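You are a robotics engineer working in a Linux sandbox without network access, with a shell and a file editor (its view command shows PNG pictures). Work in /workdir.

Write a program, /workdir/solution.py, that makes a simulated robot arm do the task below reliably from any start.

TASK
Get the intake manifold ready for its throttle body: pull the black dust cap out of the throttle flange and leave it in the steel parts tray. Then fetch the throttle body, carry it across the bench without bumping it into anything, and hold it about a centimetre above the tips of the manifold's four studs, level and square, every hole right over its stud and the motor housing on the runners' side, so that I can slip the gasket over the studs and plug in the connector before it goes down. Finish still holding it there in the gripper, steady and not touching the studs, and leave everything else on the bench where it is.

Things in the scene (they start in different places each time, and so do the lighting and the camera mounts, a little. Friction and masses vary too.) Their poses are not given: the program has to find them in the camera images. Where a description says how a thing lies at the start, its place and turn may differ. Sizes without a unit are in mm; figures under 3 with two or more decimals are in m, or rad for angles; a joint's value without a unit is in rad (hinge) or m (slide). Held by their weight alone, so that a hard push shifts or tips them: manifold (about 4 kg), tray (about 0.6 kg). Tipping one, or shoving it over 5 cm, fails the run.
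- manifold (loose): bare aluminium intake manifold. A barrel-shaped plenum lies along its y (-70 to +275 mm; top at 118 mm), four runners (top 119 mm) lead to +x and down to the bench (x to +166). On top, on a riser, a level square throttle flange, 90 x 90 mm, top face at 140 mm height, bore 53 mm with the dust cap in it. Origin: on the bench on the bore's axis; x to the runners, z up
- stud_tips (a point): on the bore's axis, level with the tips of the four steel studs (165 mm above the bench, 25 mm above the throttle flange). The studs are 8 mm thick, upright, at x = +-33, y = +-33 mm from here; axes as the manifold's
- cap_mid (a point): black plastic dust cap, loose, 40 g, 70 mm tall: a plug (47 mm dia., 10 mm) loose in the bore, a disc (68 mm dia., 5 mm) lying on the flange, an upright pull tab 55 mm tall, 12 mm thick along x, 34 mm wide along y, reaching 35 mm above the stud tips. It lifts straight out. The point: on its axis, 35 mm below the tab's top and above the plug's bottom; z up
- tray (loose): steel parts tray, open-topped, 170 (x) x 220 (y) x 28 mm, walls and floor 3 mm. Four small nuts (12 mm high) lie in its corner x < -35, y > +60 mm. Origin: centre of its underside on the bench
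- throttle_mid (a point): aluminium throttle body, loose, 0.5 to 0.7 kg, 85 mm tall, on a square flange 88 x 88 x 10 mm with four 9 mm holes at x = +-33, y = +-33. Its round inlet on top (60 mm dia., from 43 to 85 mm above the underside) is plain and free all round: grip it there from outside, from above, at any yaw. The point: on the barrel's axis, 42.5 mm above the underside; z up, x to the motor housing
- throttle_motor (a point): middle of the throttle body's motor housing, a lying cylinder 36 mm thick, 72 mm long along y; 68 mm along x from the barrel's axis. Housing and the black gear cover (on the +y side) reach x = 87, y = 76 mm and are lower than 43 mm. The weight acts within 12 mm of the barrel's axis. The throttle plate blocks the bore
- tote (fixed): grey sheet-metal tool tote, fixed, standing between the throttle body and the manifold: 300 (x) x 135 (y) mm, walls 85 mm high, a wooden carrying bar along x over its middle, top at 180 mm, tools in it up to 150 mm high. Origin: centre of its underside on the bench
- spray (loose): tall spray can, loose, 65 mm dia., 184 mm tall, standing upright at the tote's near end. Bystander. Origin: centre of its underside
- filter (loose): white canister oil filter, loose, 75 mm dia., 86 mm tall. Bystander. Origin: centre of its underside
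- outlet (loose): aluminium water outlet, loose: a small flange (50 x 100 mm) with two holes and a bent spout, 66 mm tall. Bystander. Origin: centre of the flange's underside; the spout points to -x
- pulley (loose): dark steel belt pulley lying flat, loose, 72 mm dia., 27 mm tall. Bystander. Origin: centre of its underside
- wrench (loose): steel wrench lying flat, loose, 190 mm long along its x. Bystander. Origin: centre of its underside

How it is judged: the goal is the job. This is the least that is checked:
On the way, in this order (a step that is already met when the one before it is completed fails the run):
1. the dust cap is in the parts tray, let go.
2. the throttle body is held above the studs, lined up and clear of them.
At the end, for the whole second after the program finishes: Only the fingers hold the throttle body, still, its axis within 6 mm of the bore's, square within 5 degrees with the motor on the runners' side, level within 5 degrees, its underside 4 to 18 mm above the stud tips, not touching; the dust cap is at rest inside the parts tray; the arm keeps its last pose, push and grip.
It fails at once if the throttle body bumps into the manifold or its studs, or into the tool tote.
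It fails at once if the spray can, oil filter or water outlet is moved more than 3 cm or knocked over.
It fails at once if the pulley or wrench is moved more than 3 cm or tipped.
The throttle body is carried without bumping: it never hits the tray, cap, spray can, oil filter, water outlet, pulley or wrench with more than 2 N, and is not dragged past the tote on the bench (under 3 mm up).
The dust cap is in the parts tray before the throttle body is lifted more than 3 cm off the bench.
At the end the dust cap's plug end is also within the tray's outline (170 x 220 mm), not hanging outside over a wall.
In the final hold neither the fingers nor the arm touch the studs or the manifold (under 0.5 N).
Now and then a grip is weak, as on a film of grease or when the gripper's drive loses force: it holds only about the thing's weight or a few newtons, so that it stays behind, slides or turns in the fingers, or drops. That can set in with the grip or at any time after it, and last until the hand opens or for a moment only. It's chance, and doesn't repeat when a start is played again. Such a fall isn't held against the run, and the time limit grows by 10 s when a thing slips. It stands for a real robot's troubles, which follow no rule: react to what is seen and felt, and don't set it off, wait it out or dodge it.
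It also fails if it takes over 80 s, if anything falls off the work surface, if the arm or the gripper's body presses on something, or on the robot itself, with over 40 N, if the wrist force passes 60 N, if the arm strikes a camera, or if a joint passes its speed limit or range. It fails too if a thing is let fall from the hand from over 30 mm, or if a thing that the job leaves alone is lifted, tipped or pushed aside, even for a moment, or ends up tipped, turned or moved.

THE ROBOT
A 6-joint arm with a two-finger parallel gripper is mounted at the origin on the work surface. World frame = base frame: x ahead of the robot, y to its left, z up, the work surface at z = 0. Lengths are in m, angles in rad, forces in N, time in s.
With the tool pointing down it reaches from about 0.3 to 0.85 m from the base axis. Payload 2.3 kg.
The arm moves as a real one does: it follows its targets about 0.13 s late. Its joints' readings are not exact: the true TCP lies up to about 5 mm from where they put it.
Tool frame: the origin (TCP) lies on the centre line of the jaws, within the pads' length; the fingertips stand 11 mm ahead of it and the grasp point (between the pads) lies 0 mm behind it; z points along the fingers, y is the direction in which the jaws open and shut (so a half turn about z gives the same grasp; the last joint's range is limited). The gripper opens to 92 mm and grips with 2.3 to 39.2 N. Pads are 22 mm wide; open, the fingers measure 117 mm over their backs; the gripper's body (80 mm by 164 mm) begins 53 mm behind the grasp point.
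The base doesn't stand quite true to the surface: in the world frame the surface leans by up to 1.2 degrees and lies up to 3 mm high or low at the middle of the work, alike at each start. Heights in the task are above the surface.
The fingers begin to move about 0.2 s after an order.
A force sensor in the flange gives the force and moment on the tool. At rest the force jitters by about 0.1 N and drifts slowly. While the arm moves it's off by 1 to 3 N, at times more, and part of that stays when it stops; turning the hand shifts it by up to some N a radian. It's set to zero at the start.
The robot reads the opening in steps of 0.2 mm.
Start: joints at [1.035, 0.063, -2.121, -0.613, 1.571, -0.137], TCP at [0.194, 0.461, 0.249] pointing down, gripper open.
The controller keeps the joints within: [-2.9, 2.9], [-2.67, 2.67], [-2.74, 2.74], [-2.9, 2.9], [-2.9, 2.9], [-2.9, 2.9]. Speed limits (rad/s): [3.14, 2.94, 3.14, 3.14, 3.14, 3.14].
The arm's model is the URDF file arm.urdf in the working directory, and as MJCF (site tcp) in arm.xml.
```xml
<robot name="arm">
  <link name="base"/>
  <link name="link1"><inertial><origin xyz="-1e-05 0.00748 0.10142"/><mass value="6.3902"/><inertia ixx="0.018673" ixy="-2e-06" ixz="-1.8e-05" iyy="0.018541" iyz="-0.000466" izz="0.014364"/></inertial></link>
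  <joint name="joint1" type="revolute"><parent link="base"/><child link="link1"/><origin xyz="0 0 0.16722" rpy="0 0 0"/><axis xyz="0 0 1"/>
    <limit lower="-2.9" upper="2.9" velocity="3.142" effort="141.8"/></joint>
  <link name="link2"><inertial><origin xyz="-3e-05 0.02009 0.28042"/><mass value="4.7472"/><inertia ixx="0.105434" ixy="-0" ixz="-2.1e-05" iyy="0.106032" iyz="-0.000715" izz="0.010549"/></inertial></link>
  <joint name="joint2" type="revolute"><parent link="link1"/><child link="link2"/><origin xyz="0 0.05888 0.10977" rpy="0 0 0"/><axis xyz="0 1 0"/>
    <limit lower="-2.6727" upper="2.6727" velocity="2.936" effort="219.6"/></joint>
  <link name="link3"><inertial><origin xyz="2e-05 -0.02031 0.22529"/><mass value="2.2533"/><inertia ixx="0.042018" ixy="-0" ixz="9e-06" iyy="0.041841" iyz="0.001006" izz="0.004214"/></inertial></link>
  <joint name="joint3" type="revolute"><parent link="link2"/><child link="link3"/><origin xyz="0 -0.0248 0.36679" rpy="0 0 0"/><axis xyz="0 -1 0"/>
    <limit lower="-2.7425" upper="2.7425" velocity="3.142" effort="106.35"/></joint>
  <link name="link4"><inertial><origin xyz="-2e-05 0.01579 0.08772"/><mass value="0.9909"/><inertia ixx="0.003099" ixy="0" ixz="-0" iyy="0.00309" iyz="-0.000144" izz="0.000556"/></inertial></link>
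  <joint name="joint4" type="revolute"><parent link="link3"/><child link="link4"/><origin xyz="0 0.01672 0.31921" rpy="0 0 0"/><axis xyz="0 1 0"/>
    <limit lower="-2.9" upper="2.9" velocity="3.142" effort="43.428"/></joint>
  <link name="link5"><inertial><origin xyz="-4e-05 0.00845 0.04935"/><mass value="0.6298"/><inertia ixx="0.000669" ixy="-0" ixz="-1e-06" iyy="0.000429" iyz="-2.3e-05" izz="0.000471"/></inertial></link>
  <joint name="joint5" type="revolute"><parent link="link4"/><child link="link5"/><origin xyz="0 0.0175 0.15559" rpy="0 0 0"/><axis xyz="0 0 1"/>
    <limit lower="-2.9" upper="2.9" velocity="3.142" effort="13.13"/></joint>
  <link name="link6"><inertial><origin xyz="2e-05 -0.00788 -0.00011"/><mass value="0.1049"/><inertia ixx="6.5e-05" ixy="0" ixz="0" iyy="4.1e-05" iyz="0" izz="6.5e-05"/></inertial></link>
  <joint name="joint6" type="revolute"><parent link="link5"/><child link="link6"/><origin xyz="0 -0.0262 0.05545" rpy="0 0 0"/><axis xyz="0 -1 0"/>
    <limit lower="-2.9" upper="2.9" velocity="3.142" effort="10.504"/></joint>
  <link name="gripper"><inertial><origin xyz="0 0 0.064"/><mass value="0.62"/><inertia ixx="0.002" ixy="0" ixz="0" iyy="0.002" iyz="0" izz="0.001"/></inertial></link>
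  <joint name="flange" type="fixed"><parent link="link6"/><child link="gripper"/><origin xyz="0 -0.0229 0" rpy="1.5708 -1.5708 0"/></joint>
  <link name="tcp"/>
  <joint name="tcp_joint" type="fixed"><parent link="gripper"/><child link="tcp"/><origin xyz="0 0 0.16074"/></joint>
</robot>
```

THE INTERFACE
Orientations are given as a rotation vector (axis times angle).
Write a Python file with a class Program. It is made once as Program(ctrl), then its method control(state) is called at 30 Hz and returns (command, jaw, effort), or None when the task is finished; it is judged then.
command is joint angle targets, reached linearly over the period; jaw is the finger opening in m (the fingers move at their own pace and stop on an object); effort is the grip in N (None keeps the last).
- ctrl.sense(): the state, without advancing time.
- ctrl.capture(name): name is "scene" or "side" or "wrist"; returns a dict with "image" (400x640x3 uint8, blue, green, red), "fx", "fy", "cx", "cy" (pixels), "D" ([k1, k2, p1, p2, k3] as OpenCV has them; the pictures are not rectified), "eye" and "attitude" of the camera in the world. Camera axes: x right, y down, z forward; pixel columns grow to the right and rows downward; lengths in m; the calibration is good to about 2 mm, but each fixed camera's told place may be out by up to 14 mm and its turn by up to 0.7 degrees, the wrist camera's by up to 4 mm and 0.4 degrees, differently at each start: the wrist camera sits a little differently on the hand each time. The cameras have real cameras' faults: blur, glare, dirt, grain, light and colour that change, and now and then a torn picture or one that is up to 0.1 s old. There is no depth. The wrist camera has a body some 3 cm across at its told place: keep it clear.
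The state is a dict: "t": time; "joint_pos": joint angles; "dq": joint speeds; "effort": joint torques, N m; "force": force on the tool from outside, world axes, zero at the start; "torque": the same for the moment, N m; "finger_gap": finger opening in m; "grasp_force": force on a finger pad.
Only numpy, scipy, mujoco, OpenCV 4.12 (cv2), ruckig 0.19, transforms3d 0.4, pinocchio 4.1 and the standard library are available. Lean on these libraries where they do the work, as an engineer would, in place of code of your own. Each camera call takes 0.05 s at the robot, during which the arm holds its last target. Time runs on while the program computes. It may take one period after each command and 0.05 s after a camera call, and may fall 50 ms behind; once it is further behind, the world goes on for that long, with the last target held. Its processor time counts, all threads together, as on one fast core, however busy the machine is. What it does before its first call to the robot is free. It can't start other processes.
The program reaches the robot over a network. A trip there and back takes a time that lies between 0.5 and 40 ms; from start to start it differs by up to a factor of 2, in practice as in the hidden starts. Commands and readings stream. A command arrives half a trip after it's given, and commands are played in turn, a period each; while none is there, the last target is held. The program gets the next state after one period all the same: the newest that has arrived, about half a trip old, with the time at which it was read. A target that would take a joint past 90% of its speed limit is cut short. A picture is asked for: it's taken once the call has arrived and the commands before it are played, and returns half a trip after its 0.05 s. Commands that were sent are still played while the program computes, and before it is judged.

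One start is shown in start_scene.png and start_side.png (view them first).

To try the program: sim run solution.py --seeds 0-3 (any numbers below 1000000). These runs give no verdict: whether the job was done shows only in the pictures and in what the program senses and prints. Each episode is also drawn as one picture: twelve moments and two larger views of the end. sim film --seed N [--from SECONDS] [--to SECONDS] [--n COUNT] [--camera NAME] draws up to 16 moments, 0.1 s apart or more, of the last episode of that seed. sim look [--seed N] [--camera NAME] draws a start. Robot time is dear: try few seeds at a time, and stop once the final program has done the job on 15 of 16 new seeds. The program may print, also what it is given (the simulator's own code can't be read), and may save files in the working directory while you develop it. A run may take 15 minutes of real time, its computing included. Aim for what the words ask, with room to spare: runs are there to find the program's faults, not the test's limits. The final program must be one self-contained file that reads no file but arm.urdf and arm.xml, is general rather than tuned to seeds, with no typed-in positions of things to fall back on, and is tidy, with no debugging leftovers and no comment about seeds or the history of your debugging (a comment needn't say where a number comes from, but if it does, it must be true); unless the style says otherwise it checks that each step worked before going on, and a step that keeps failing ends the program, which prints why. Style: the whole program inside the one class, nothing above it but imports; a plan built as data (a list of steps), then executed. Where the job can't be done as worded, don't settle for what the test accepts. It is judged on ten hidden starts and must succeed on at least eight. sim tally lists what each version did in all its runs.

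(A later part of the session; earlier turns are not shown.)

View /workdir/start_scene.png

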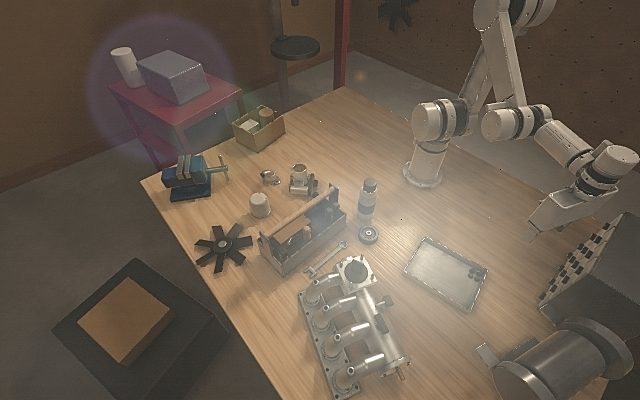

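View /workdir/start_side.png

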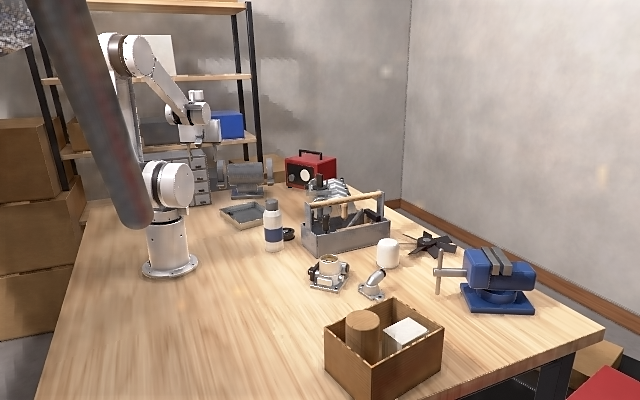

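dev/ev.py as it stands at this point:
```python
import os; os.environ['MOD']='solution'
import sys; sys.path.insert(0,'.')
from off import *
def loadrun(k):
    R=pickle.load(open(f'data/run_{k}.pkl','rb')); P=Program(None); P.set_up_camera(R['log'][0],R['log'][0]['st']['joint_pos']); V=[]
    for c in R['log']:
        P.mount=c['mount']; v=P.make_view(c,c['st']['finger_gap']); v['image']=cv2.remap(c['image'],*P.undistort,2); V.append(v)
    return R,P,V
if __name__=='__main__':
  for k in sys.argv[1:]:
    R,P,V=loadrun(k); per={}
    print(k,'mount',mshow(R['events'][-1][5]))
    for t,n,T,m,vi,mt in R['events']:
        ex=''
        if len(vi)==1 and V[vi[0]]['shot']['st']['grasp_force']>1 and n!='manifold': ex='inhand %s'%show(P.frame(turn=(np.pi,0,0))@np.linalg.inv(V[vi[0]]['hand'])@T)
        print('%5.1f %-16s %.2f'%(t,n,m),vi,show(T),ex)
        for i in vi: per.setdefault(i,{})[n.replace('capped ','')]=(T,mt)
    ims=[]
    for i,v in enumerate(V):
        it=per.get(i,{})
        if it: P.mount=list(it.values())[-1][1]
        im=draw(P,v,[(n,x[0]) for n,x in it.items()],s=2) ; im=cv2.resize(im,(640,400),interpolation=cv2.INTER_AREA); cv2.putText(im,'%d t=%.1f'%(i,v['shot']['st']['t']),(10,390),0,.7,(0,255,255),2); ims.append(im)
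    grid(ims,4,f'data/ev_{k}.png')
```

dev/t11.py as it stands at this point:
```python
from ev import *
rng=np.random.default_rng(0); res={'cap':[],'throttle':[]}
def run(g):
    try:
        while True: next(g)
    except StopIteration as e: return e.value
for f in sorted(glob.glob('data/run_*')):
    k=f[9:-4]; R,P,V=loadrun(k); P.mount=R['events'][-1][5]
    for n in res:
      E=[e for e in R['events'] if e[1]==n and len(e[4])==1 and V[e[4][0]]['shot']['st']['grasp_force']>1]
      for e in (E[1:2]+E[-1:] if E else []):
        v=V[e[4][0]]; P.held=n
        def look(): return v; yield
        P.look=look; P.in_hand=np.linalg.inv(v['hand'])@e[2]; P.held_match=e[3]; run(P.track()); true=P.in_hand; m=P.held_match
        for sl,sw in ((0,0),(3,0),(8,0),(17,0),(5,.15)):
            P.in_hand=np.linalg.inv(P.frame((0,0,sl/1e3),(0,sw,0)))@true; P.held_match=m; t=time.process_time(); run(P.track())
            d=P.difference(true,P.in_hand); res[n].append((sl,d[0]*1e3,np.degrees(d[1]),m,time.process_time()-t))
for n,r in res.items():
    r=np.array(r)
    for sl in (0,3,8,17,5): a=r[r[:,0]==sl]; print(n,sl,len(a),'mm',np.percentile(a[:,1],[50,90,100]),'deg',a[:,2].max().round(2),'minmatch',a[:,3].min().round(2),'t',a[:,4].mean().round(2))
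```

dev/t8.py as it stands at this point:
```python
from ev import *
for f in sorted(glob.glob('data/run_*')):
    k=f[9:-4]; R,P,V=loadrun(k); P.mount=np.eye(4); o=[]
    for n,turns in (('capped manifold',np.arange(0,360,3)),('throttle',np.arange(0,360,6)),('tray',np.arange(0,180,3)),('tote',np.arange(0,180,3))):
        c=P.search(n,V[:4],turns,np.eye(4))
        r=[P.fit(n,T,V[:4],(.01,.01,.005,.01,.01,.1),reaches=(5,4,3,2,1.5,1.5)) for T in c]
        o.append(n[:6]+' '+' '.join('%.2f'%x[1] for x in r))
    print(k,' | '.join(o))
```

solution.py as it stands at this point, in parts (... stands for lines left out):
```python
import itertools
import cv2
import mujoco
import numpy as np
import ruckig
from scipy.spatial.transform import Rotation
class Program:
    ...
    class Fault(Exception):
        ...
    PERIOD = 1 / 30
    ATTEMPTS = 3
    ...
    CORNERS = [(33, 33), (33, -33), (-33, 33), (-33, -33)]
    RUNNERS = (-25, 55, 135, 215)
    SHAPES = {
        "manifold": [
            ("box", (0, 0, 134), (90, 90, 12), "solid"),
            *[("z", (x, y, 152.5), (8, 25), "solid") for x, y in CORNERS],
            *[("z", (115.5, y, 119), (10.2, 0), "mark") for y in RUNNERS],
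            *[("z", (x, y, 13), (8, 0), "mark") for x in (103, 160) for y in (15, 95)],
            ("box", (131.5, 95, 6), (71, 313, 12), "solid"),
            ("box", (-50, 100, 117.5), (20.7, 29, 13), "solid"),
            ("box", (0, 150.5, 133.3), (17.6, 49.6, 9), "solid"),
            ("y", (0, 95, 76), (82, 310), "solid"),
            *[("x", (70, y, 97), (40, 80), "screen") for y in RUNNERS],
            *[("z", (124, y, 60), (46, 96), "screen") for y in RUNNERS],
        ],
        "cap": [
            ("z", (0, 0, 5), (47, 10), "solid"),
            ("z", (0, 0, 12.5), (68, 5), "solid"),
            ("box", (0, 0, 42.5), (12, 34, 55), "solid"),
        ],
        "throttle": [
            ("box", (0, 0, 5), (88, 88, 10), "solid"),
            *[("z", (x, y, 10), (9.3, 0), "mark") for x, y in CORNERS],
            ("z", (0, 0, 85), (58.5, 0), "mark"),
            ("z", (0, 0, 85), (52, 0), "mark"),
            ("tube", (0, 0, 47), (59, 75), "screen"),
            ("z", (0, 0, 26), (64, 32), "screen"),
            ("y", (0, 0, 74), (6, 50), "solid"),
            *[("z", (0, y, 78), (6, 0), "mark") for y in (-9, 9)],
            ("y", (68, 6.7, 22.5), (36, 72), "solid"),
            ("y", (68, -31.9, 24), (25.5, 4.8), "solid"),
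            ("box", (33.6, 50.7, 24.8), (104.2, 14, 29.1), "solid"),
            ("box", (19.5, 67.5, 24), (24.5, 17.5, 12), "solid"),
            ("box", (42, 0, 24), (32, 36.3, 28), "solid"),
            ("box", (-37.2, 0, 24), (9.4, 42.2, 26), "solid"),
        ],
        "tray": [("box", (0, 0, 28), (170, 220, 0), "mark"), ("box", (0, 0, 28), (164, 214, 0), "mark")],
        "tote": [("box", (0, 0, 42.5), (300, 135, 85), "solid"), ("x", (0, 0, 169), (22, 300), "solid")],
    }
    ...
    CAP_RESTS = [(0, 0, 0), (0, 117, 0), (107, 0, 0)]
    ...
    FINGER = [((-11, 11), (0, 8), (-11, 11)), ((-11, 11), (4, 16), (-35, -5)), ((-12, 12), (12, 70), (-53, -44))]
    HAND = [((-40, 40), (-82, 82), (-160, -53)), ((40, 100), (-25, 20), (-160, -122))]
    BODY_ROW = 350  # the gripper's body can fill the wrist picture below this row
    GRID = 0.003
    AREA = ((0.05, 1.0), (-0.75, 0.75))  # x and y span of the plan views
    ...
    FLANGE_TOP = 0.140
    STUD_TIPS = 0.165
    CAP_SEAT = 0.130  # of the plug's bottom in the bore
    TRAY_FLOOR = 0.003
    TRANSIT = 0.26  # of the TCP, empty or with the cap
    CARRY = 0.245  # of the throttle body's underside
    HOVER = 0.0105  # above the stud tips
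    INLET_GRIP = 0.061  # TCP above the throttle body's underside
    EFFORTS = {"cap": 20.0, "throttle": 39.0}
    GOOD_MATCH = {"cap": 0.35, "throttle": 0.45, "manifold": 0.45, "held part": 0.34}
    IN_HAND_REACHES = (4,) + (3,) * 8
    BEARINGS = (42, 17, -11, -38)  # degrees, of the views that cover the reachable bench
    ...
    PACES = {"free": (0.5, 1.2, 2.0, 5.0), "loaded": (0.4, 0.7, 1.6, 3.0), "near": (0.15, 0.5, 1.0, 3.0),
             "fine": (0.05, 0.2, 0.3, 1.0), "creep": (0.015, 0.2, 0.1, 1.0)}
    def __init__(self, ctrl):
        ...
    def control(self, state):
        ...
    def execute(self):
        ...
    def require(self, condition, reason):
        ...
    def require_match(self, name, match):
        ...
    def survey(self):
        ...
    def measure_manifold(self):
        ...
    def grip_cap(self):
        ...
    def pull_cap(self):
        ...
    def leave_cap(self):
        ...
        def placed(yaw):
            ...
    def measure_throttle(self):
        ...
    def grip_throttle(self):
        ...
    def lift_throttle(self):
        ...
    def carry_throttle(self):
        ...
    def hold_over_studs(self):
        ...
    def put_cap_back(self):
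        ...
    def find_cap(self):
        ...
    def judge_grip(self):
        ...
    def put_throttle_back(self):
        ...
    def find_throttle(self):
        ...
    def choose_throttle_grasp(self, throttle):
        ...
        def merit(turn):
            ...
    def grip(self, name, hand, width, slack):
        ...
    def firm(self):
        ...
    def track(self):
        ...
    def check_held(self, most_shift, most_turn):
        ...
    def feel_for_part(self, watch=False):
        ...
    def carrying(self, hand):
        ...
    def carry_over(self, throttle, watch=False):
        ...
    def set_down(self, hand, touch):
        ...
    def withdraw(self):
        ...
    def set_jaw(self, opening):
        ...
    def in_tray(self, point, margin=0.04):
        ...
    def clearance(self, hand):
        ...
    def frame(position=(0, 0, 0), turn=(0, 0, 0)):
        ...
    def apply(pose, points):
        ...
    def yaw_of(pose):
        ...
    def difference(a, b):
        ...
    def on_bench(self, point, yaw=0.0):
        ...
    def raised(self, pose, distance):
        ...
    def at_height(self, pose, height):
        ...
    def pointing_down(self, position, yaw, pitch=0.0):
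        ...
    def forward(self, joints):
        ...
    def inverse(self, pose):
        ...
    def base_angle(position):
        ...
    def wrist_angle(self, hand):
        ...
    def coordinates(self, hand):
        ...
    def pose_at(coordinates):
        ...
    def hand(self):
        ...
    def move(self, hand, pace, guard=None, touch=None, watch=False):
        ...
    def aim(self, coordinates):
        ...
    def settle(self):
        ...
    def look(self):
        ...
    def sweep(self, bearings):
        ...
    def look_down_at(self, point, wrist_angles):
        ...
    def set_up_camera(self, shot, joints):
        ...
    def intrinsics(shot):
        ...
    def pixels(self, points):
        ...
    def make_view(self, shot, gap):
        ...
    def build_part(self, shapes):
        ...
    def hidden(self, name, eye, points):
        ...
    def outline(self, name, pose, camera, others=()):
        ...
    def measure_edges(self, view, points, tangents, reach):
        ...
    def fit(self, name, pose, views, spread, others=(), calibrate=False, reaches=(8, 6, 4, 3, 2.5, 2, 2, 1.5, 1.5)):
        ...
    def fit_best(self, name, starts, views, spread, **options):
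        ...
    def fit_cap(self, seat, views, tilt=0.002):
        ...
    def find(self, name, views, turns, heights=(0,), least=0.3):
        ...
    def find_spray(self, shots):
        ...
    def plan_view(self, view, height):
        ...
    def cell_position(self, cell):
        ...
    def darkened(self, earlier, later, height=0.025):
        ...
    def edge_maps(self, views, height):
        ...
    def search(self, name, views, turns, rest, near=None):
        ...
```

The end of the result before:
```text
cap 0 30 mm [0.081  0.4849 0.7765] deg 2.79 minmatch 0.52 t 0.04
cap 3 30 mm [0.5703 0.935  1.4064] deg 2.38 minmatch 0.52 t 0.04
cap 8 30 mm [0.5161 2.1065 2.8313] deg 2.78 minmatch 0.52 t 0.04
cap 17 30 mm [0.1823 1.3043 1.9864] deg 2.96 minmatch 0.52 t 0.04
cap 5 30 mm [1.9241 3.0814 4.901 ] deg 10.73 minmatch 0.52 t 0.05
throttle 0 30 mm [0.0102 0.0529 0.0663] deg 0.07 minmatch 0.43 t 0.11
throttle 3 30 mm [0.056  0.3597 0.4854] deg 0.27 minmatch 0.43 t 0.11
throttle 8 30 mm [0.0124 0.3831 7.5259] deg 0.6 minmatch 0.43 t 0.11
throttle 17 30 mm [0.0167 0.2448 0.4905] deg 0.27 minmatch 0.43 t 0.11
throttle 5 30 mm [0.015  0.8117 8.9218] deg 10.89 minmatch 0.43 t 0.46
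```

```bash
cd /workdir; cat > dev/t12.py <<'E'
from ev import *
sp=(.003,.003,.003,.03,.03,.05)
for f in sorted(glob.glob('data/run_*')):
    k=f[9:-4]; R,P,V=loadrun(k); P.mount=R['events'][-1][5]
    E=[e for e in R['events'] if e[1]=='throttle' and len(e[4])==1]
    for e in E[1:2]+E[-1:]:
        v=V[e[4][0]]; T0,m0=P.fit('throttle',e[2],[v],sp,reaches=P.IN_HAND_REACHES); o=[]; bad=0
        for d in (-12,-10,-8,-6,-4,-2,2,4,6,8):
            T,m=P.fit('throttle',P.frame((0,0,-d/1e3))@T0,[v],sp,reaches=P.IN_HAND_REACHES); er=(T0[2,3]-T[2,3])*1e3; o.append('%.1f/%.2f'%(er,m)); bad|=abs(er)>1.5 and m>.9*m0
        if bad: print(k,e[4],'%.2f'%m0,*o)
E
python dev/t12.py
```

```text
90947 [15] 0.53 -7.7/0.40 -8.7/0.42 -8.4/0.41 -5.6/0.39 -0.1/0.53 -0.1/0.53 0.0/0.54 0.1/0.54 4.7/0.50 7.5/0.53
91082 [23] 0.56 -10.5/0.41 -8.4/0.42 -8.1/0.41 -1.9/0.51 -0.4/0.54 -0.3/0.54 -0.1/0.54 -0.1/0.55 4.8/0.48 4.8/0.49
91082 [28] 0.52 -9.3/0.38 -9.4/0.37 -8.8/0.40 -1.8/0.51 -0.0/0.52 -0.0/0.52 0.2/0.54 0.4/0.55 6.2/0.48 9.6/0.42
92011 [14] 0.52 -4.5/0.38 -6.5/0.44 -6.5/0.43 -6.2/0.44 -0.1/0.51 -0.0/0.51 0.0/0.51 0.0/0.51 7.7/0.47 8.9/0.43
93289 [17] 0.55 -9.2/0.40 -7.0/0.45 -6.6/0.45 -1.0/0.57 -0.3/0.48 -0.1/0.51 -0.2/0.54 0.0/0.55 3.8/0.52 7.1/0.46
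93289 [22] 0.50 -6.9/0.29 -5.1/0.36 -1.7/0.46 -1.1/0.46 -0.1/0.49 -0.1/0.49 0.0/0.50 0.1/0.49 4.2/0.45 7.1/0.41
94564 [21] 0.51 -9.7/0.35 -9.5/0.35 -8.0/0.37 -1.4/0.41 -0.2/0.51 -0.1/0.51 0.0/0.51 0.0/0.51 2.0/0.51 10.0/0.37
```

```bash
cd /workdir; cat > dev/t13.py <<'E'
from ev import *
D=[]
for f in sorted(glob.glob('data/run_*')):
    k=f[9:-4]; R,P,V=loadrun(k); P.mount=R['events'][-1][5]
    E=[e for e in R['events'] if e[1]=='throttle' and len(e[4])==1]
    for e in E[:1]+E[2:3]+E[-1:]:
        v=V[e[4][0]]; D.append((k,P,v,P.fit('throttle',e[2],[v],(.003,.003,.003,.03,.03,.05),reaches=P.IN_HAND_REACHES)[0]))
pickle.dump([(k,P.mount,P.K,P.hand_eye,{a:b for a,b in v.items() if a!='shot'},T) for k,P,v,T in D],open('data/inhand.pkl','wb'))
def ringscore(dia,z,sign):
    a=np.linspace(0,2*np.pi,120); pts=np.c_[np.cos(a)*dia/2e3,np.sin(a)*dia/2e3,0*a+z/1e3]; tg=np.c_[-np.sin(a),np.cos(a),0*a]; o=[]
    for k,P,v,T in D[::2]:
        rel=np.linalg.inv(v['told']@P.mount)@T; eye=np.linalg.inv(rel)[:3,3]; ok=~P.hidden('throttle',eye,pts)
        if ok.sum()<5: continue
        n,off,w,seen=P.measure_edges(v,P.apply(rel,pts[ok]),tg[ok]@rel[:3,:3].T,2); o+=list((w*(abs(off)<.8))[seen])
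    return np.mean(o) if o else 0
for dia in (59.5,60,61,62,63,64,66): print(dia,[round(float(ringscore(dia,z,1)),2) for z in range(38,62,2)])
for dia in (48,49,50,50.8): print(dia,[round(float(ringscore(dia,z,1)),2) for z in range(66,80,1)])
ims=[draw(P,v,[('throttle',T)],(180,120,470,360),s=3) for k,P,v,T in D if k=='90947'][:2]
grid(ims,2)
E
python dev/t13.py
```

View /workdir/data/m.png

```text
59.5 [0.0, 0.0, 0.43, 0.5, 0.24, 0.18, 0.11, 0.07, 0.05, 0.03, 0.03, 0.03]
60 [0.0, 0.0, 0.33, 0.52, 0.34, 0.27, 0.19, 0.13, 0.1, 0.06, 0.05, 0.04]
61 [0.0, 0.0, 0.54, 0.36, 0.46, 0.29, 0.24, 0.2, 0.16, 0.15, 0.1, 0.08]
62 [0.0, 0.0, 0.31, 0.51, 0.39, 0.46, 0.28, 0.22, 0.18, 0.14, 0.13, 0.11]
63 [0.0, 0.0, 0.75, 0.37, 0.47, 0.42, 0.46, 0.3, 0.22, 0.2, 0.16, 0.12]
64 [0.33, 0.23, 0.36, 0.74, 0.47, 0.5, 0.44, 0.43, 0.3, 0.23, 0.19, 0.18]
66 [0.23, 0.25, 0.34, 0.32, 0.34, 0.51, 0.43, 0.44, 0.47, 0.38, 0.3, 0.24]
48 [0.2, 0.19, 0.21, 0.23, 0.21, 0.21, 0.22, 0.21, 0.2, 0.22, 0.23, 0.29, 0.34, 0.34]
49 [0.2, 0.2, 0.22, 0.24, 0.25, 0.25, 0.25, 0.22, 0.24, 0.25, 0.34, 0.49, 0.43, 0.3]
50 [0.21, 0.23, 0.26, 0.25, 0.25, 0.22, 0.17, 0.19, 0.25, 0.31, 0.59, 0.42, 0.22, 0.21]
50.8 [0.21, 0.27, 0.26, 0.25, 0.2, 0.18, 0.19, 0.25, 0.25, 0.65, 0.47, 0.2, 0.12, 0.21]
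```

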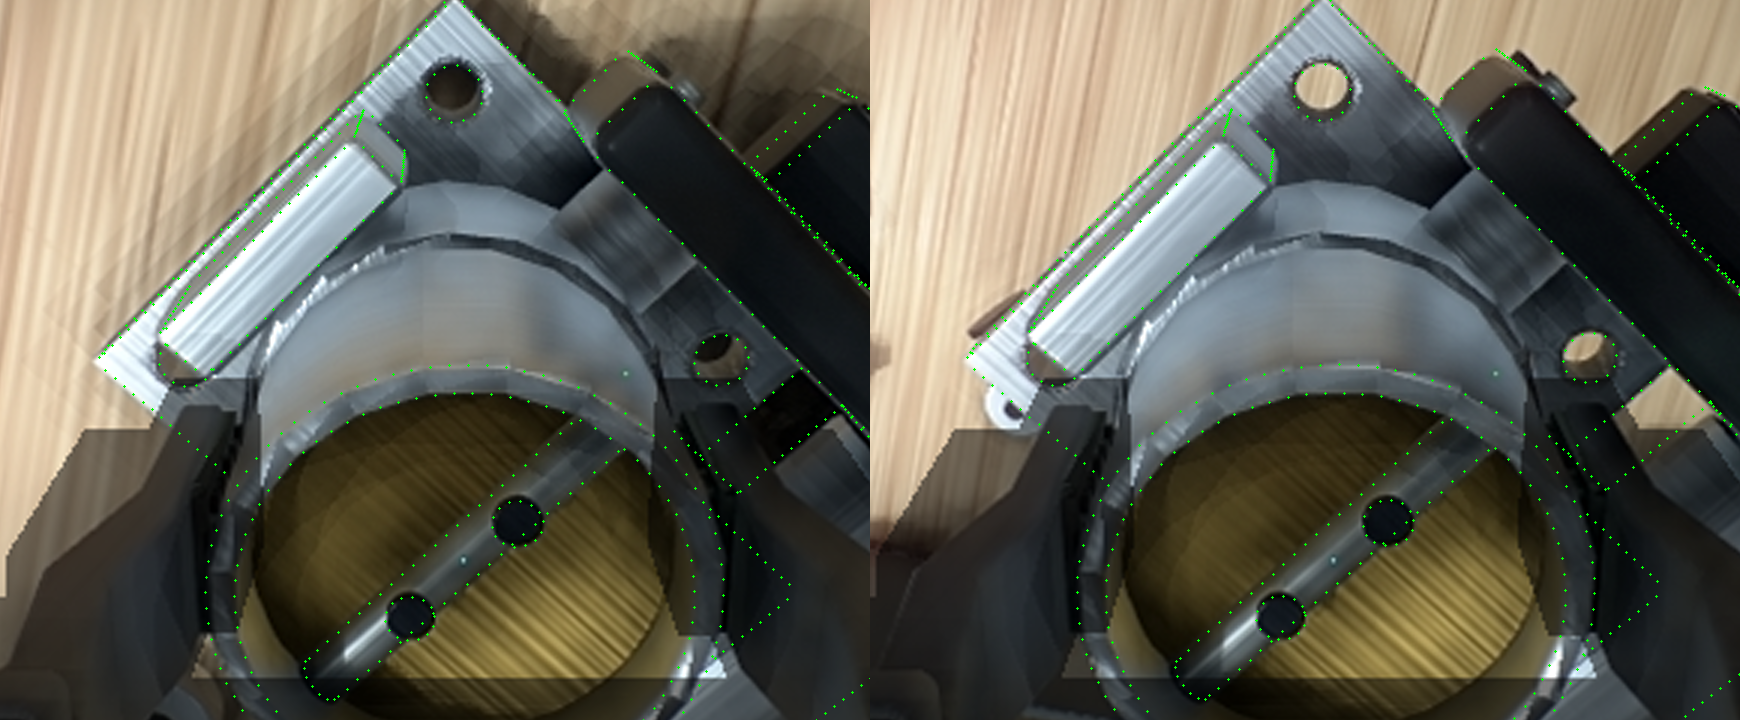

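```bash
cd /workdir; cat > dev/t14.py <<'E'
from ev import *
D=pickle.load(open('data/inhand.pkl','rb')); P=Program(None); base=Program.SHAPES['throttle']; sp=(.003,.003,.003,.03,.03,.05)
rings=[("z",(0,0,43),(63.5,0),"mark"),("z",(0,0,75),(50.8,0),"mark")]; scr=[("z",(0,y,78),(6,0),"mark") for y in (-9,9)]
for name,sh in (('base',base),('rings',base+rings),('rings+scr2',base+rings+scr*2),('rings+scr4',base+rings+scr*4)):
    P.parts['throttle']=P.build_part(sh); ratios=[];ms=[];dz=[]
    for k,P.mount,P.K,P.hand_eye,v,T in D:
        T0,m0=P.fit('throttle',T,[v],sp,reaches=P.IN_HAND_REACHES); ms.append(m0); dz.append((T0[2,3]-T[2,3])*1e3); w=0
        for d in (-8,5,7,9,12):
            T1,m=P.fit('throttle',P.frame((0,0,d/1e3))@T0,[v],sp,reaches=P.IN_HAND_REACHES)
            if P.difference(T0,T1)[0]>.0025: w=max(w,m/m0)
        ratios.append(w)
    print(name,np.sort(ratios)[-6:],np.percentile(ms,[0,50]),np.mean(dz),np.std(dz))
E
python dev/t14.py
```

```text
base [0.8304 0.8367 0.8577 0.879  0.9156 1.0478] [0.4387 0.553 ] 0.011013633267042109 0.03269953171880835
rings [0.7955 0.8022 0.8164 0.8213 0.8454 0.9269] [0.427  0.5616] 0.05462222253877551 0.10586499333584774
rings+scr2 [0.7474 0.7504 0.7618 0.7624 0.7662 0.7712] [0.4473 0.5854] -0.023826949489532095 0.15472302262676085
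rings+scr4 [0.7121 0.7177 0.7179 0.7222 0.735  0.7666] [0.4632 0.606 ] -0.0376936529661393 0.18702854843593428
```

```bash
cd /workdir; python - <<'E'
s=open('solution.py').read()
a='''            *[("z", (0, y, 78), (6, 0), "mark") for y in (-9, 9)],
'''
assert a in s
s=s.replace(a,'''            ("z", (0, 0, 43), (63.5, 0), "mark"),
            ("z", (0, 0, 75), (50.8, 0), "mark"),
            *[("z", (0, y, 78), (6, 0), "mark") for y in (-9, 9)] * 3,  # the plate's screws are distinctive: triple weight
''')
open('solution.py','w').write(s)
E
python dev/t11.py | grep thr; python dev/t8.py | cut -d'|' -f1,2; sim run solution.py --seeds 200-207
```

```text
throttle 0 30 mm [0.0149 0.0319 0.0681] deg 0.06 minmatch 0.45 t 0.12
throttle 3 30 mm [0.0388 0.123  0.314 ] deg 0.17 minmatch 0.45 t 0.12
throttle 8 30 mm [0.0117 0.1007 0.5188] deg 0.29 minmatch 0.45 t 0.12
throttle 17 30 mm [0.0094 0.1406 0.5458] deg 0.3 minmatch 0.45 t 0.12
throttle 5 30 mm [0.0136 0.1015 4.2237] deg 4.03 minmatch 0.45 t 0.55
90947 capped 0.52 0.27 0.29 0.24 | thrott 0.65 0.35 0.20 0.30 
91082 capped 0.50 0.24 0.29 0.25 | thrott 0.59 0.37 0.31 0.35 
91771 capped 0.40 0.19 0.16 0.20 | thrott 0.63 0.25 0.25 0.31 
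91990 capped 0.51 0.25 0.24 0.24 | thrott 0.66 0.21 0.36 0.30 
92011 capped 0.58 0.21 0.21 0.24 | thrott 0.67 0.36 0.30 0.28 
92062 capped 0.44 0.26 0.25 0.21 | thrott 0.47 0.29 0.28 0.25 
92119 capped 0.54 0.28 0.31 0.25 | thrott 0.62 0.32 0.25 0.28 
92360 capped 0.43 0.25 0.25 0.22 | thrott 0.52 0.26 0.30 0.33 
92772 capped 0.49 0.33 0.30 0.26 | thrott 0.50 0.28 0.29 0.24 
93289 capped 0.51 0.27 0.25 0.24 | thrott 0.60 0.29 0.32 0.24 
93428 capped 0.46 0.21 0.19 0.23 | thrott 0.52 0.20 0.22 0.21 
93612 capped 0.44 0.24 0.28 0.24 | thrott 0.55 0.26 0.22 0.22 
94530 capped 0.49 0.24 0.23 0.23 | thrott 0.56 0.20 0.21 0.19 
94564 capped 0.45 0.20 0.29 0.19 | thrott 0.59 0.36 0.34 0.26 
95526 capped 0.44 0.22 0.19 0.22 | thrott 0.51 0.22 0.24 0.19 
seed 200: ran (44.22 s, 3.87 s of it while the program computed)
  peaks (forces smoothed over 0.04 s; joint_speed as a share of its limit): {'wrist_N': 8.13, 'joint_speed': 0.63}
  printed:
    Holding 10.5 mm above the studs, 0.3 mm off their axis, 0.0 degrees off square and level
    Done at 42.9 s
seed 201: ran (43.52 s, 3.84 s of it while the program computed)
  peaks (forces smoothed over 0.04 s; joint_speed as a share of its limit): {'wrist_N': 6.2, 'joint_speed': 0.63}
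  printed:
    Holding 10.1 mm above the studs, 0.1 mm off their axis, 0.0 degrees off square and level
    Done at 42.1 s
seed 202: ran (45.73 s, 3.89 s of it while the program computed)
  peaks (forces smoothed over 0.04 s; joint_speed as a share of its limit): {'wrist_N': 8.44, 'joint_speed': 0.64}
  printed:
    Holding 10.2 mm above the studs, 0.3 mm off their axis, 0.0 degrees off square and level
    Done at 44.3 s
seed 203: ran (43.2 s, 3.92 s of it while the program computed)
  peaks (forces smoothed over 0.04 s; joint_speed as a share of its limit): {'wrist_N': 7.89, 'joint_speed': 0.63}
  printed:
    Holding 10.1 mm above the studs, 0.2 mm off their axis, 0.1 degrees off square and level
    Done at 41.8 s
seed 204: ran (42.8 s, 2.67 s of it while the program computed)
  peaks (forces smoothed over 0.04 s; joint_speed as a share of its limit): {'wrist_N': 7.91, 'joint_speed': 0.63}
  printed:
    Holding 10.4 mm above the studs, 0.6 mm off their axis, 0.0 degrees off square and level
    Done at 41.4 s
seed 205: ran (43.52 s, 3.48 s of it while the program computed)
  peaks (forces smoothed over 0.04 s; joint_speed as a share of its limit): {'wrist_N': 6.24, 'joint_speed': 0.63}
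  printed:
    Holding 10.2 mm above the studs, 0.4 mm off their axis, 0.0 degrees off square and level
    Done at 42.1 s
seed 206: ran (44.89 s, 3.27 s of it while the program computed)
  peaks (forces smoothed over 0.04 s; joint_speed as a share of its limit): {'wrist_N': 7.18, 'joint_speed': 0.64}
  printed:
    Holding 10.5 mm above the studs, 0.4 mm off their axis, 0.2 degrees off square and level
    Done at 43.4 s
seed 207: ran (42.87 s, 3.5 s of it while the program computed)
  peaks (forces smoothed over 0.04 s; joint_speed as a share of its limit): {'wrist_N': 7.57, 'joint_speed': 0.63}
  printed:
    Holding 10.4 mm above the studs, 0.6 mm off their axis, 0.1 degrees off square and level
    Done at 41.5 s
seed 200 drawn, picture: /workdir/pics/film_51_200.png
seed 201 drawn, picture: /workdir/pics/film_51_201.png
seed 202 drawn, picture: /workdir/pics/film_51_202.png
seed 203 drawn, picture: /workdir/pics/film_51_203.png
seed 204 drawn, picture: /workdir/pics/film_51_204.png
seed 205 drawn, picture: /workdir/pics/film_51_205.png
seed 206 drawn, picture: /workdir/pics/film_51_206.png
seed 207 drawn, picture: /workdir/pics/film_51_207.png
8 run
```

```bash
cd /workdir; sim run solution.py --seeds 208-215 | grep -v drawn; python - <<'E'
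import cv2,glob,numpy as np
ims=[]
for s in range(200,216):
    im=cv2.imread(sorted(glob.glob(f'pics/film_*_{s}.png'))[-1])
    a=im[675:,:600]; first=im[0:225,0:300][70:225,30:260]; last=im[450:675,900:1200][70:225,30:260]
    b=np.vstack([cv2.resize(x,(334,225),interpolation=cv2.INTER_CUBIC) for x in (first,last)])
    t=np.hstack([a,b]); cv2.putText(t,str(s),(10,440),0,1,(0,255,255),2); ims.append(t)
for n in (0,1): cv2.imwrite(f'data/f{n}.png',np.vstack([np.hstack(ims[8*n+i:8*n+i+2]) for i in range(0,8,2)]))
E
sim tally solution.py
```

View /workdir/data/f0.png

View /workdir/data/f1.png

```text
seed 208: ran (49.14 s, 3.98 s of it while the program computed)
  peaks (forces smoothed over 0.04 s; joint_speed as a share of its limit): {'wrist_N': 6.46, 'joint_speed': 0.64}
  printed:
    18.3 s, the pads press with only 4 N: gripping again
    Holding 10.4 mm above the studs, 0.5 mm off their axis, 0.1 degrees off square and level
    Done at 47.7 s
seed 209: ran (42.56 s, 3.64 s of it while the program computed)
  peaks (forces smoothed over 0.04 s; joint_speed as a share of its limit): {'wrist_N': 7.85, 'joint_speed': 0.63}
  printed:
    Holding 10.2 mm above the studs, 0.3 mm off their axis, 0.1 degrees off square and level
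    Done at 41.2 s
seed 210: ran (42.26 s, 3.7 s of it while the program computed)
  peaks (forces smoothed over 0.04 s; joint_speed as a share of its limit): {'wrist_N': 11.08, 'joint_speed': 0.63}
  printed:
    Holding 10.4 mm above the studs, 0.4 mm off their axis, 0.1 degrees off square and level
    Done at 40.9 s
seed 211: ran (42.89 s, 3.6 s of it while the program computed)
  peaks (forces smoothed over 0.04 s; joint_speed as a share of its limit): {'wrist_N': 7.67, 'joint_speed': 0.63}
  printed:
    Holding 10.4 mm above the studs, 0.3 mm off their axis, 0.0 degrees off square and level
    Done at 41.5 s
seed 212: ran (44.04 s, 4.52 s of it while the program computed)
  peaks (forces smoothed over 0.04 s; joint_speed as a share of its limit): {'wrist_N': 8.14, 'joint_speed': 0.68}
  printed:
    Holding 10.7 mm above the studs, 0.4 mm off their axis, 0.0 degrees off square and level
    Done at 42.6 s
seed 213: ran (43.63 s, 3.59 s of it while the program computed)
  peaks (forces smoothed over 0.04 s; joint_speed as a share of its limit): {'wrist_N': 6.23, 'joint_speed': 0.63}
  printed:
    Holding 10.3 mm above the studs, 0.3 mm off their axis, 0.0 degrees off square and level
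    Done at 42.2 s
seed 214: ran (44.68 s, 3.88 s of it while the program computed)
  peaks (forces smoothed over 0.04 s; joint_speed as a share of its limit): {'wrist_N': 7.19, 'joint_speed': 0.63}
  printed:
    Holding 10.6 mm above the studs, 0.2 mm off their axis, 0.1 degrees off square and level
    Done at 43.3 s
seed 215: ran (44.15 s, 4.28 s of it while the program computed)
  peaks (forces smoothed over 0.04 s; joint_speed as a share of its limit): {'wrist_N': 7.12, 'joint_speed': 0.63}
  printed:
    Holding 10.3 mm above the studs, 0.4 mm off their axis, 0.0 degrees off square and level
    Done at 42.8 s
8 run
versions 1-1: 2 runs
version 2, dev/survey.py: 4 runs, on seeds 0-3; peak wrist force 3 N, highest fall 0 mm, largest shift of a thing to be left alone 0 mm
version 3, dev/close.py: 4 runs, on seeds 0-3; peak wrist force 10 N, highest fall 0 mm, largest shift of a thing to be left alone 0 mm
version 4, dev/logged.py: 2 runs, on seeds 0-1; peak wrist force 8 N, highest fall 0 mm, largest shift of a thing to be left alone 0 mm
version 5, dev/logged.py: 6 runs, on seeds 2-7; peak wrist force 8 N, highest fall 0 mm, largest shift of a thing to be left alone 0 mm
version 6, dev/logged.py: 4 runs, on seeds 5-6,8-9; peak wrist force 8 N, highest fall 0 mm, largest shift of a thing to be left alone 0 mm
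version 7, dev/logged.py: 2 runs, on seeds 2-3; peak wrist force 15 N, highest fall 147 mm, largest shift of a thing to be left alone 0 mm
version 8, dev/logged.py: 2 runs, on seeds 10-11; peak wrist force 8 N, highest fall 163 mm, largest shift of a thing to be left alone 0 mm
version 9, dev/logged.py: 4 runs, on seeds 0-3; peak wrist force 16 N, highest fall 133 mm, largest shift of a thing to be left alone 31 mm
version 10, dev/logged.py: 2 runs, on seeds 4-5; peak wrist force 7 N, highest fall 52 mm, largest shift of a thing to be left alone 0 mm
version 11, solution.py: 8 runs, on seeds 100-107; peak wrist force 12 N, highest fall 0 mm, largest shift of a thing to be left alone 0 mm
version 12, dev/logged.py: 3 runs, on seeds 102,104-105; peak wrist force 10 N, highest fall 0 mm, largest shift of a thing to be left alone 0 mm
version 13, solution.py as it stands: 16 runs, on seeds 200-215; peak wrist force 11 N, highest fall 0 mm, largest shift of a thing to be left alone 0 mm
```

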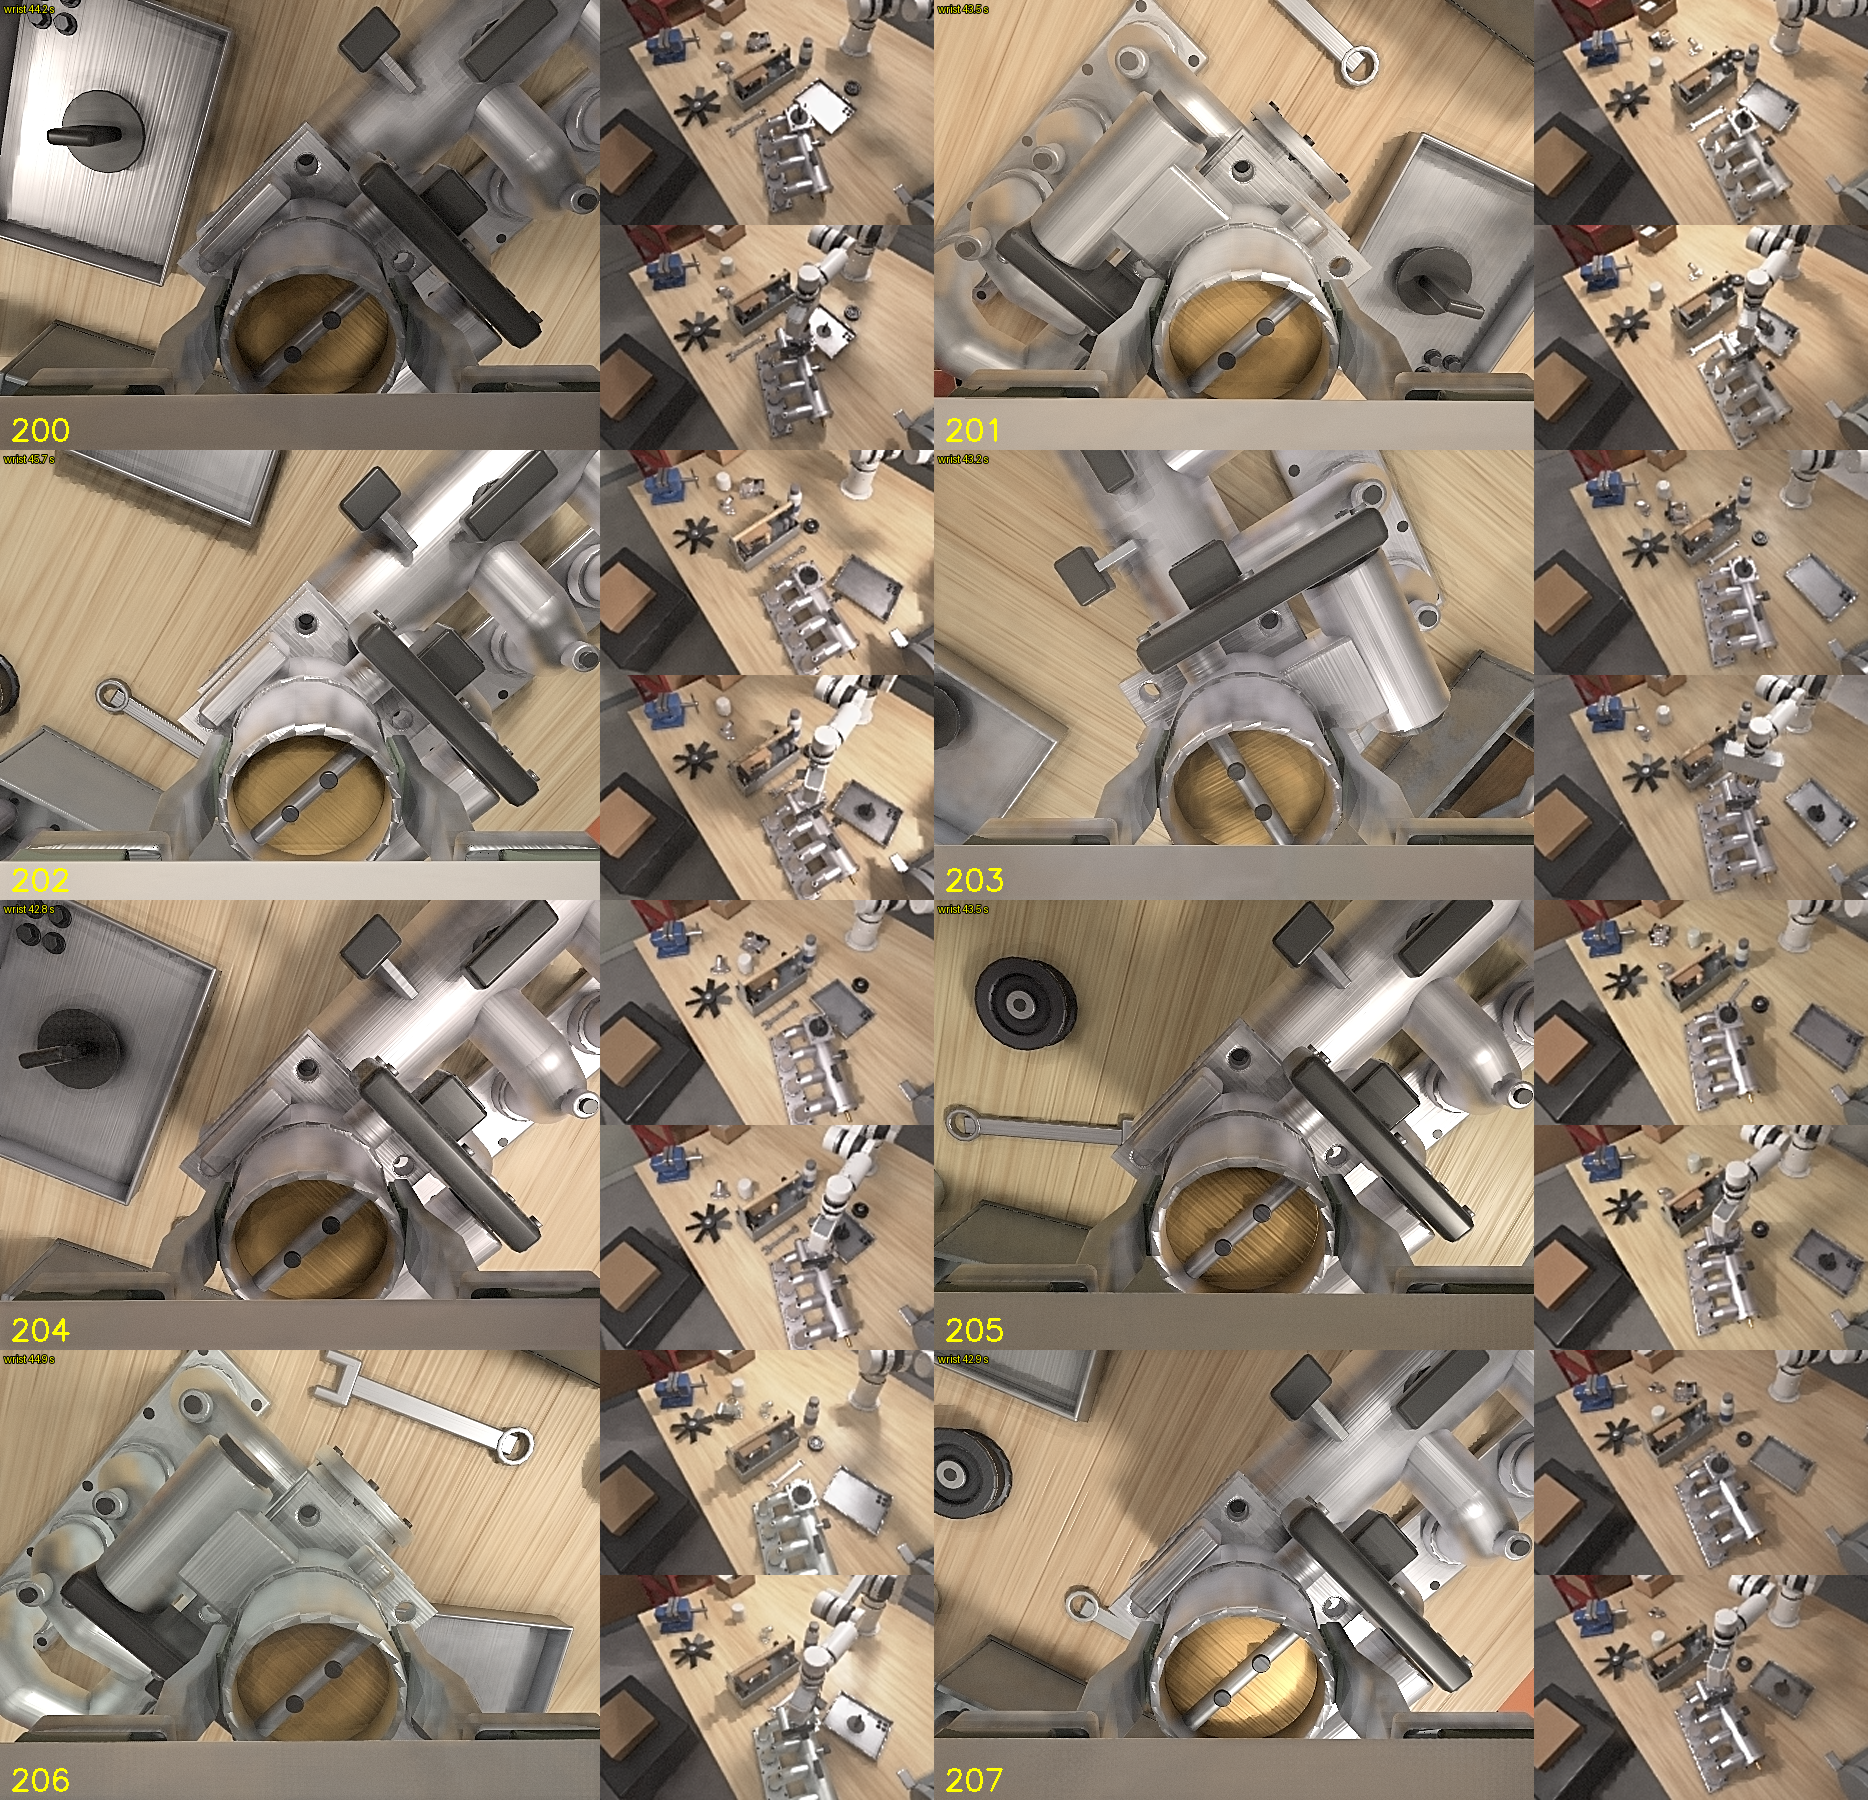

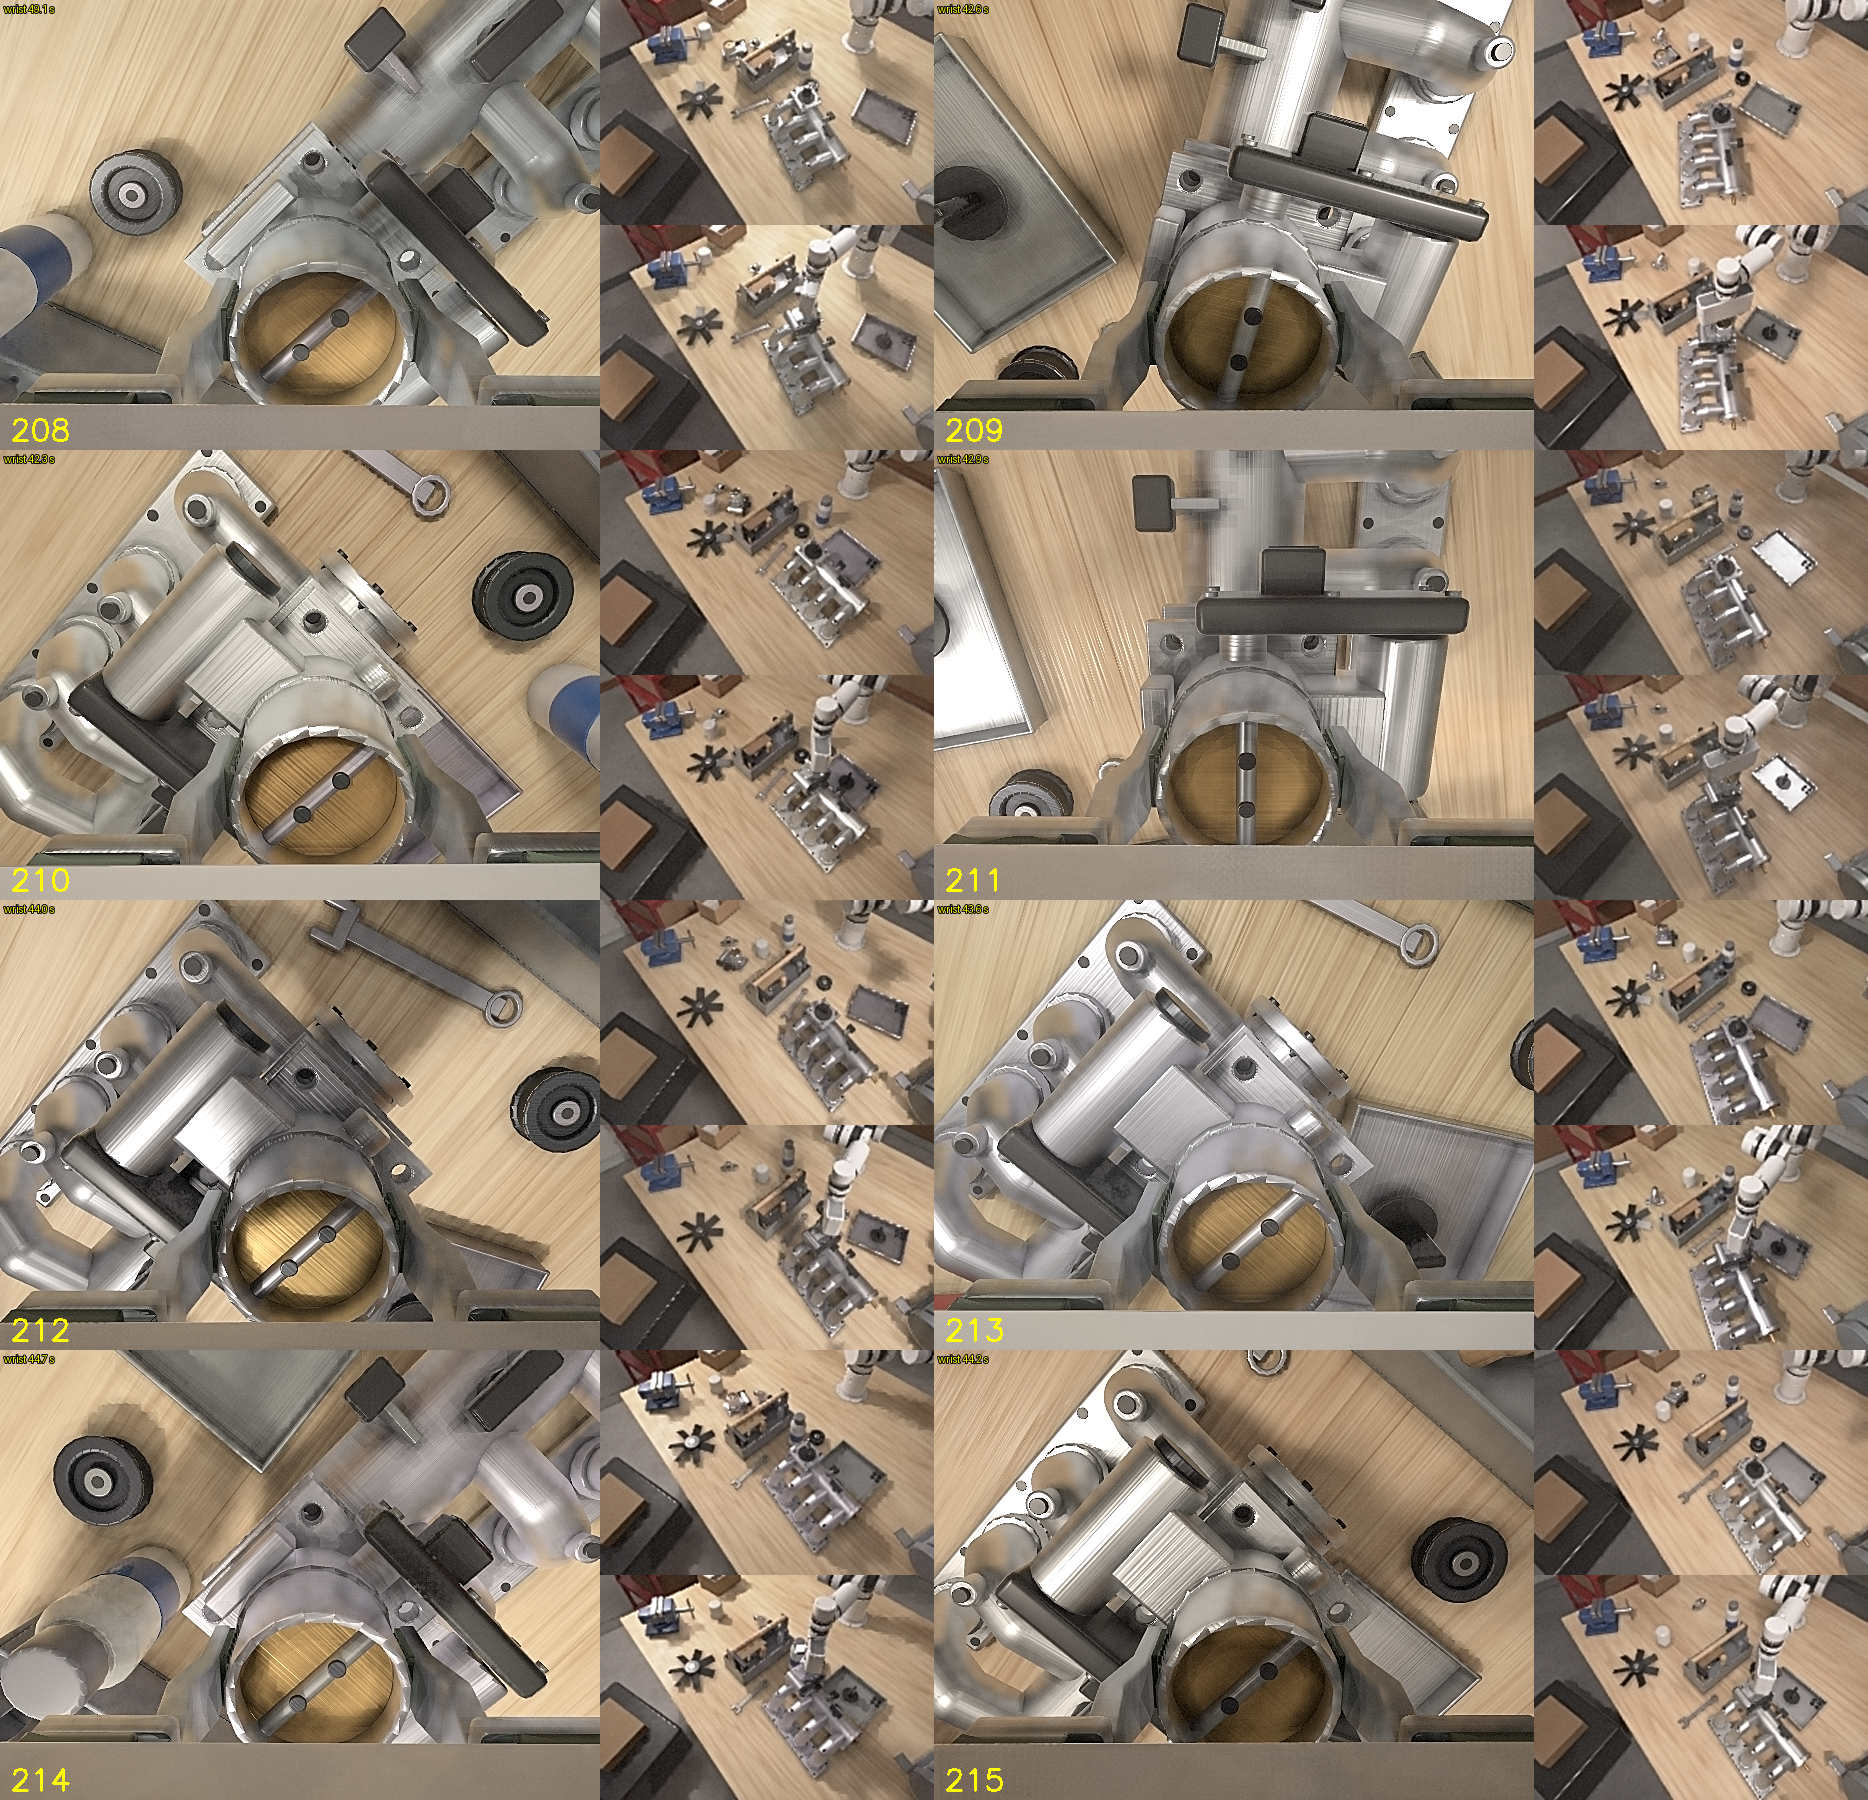

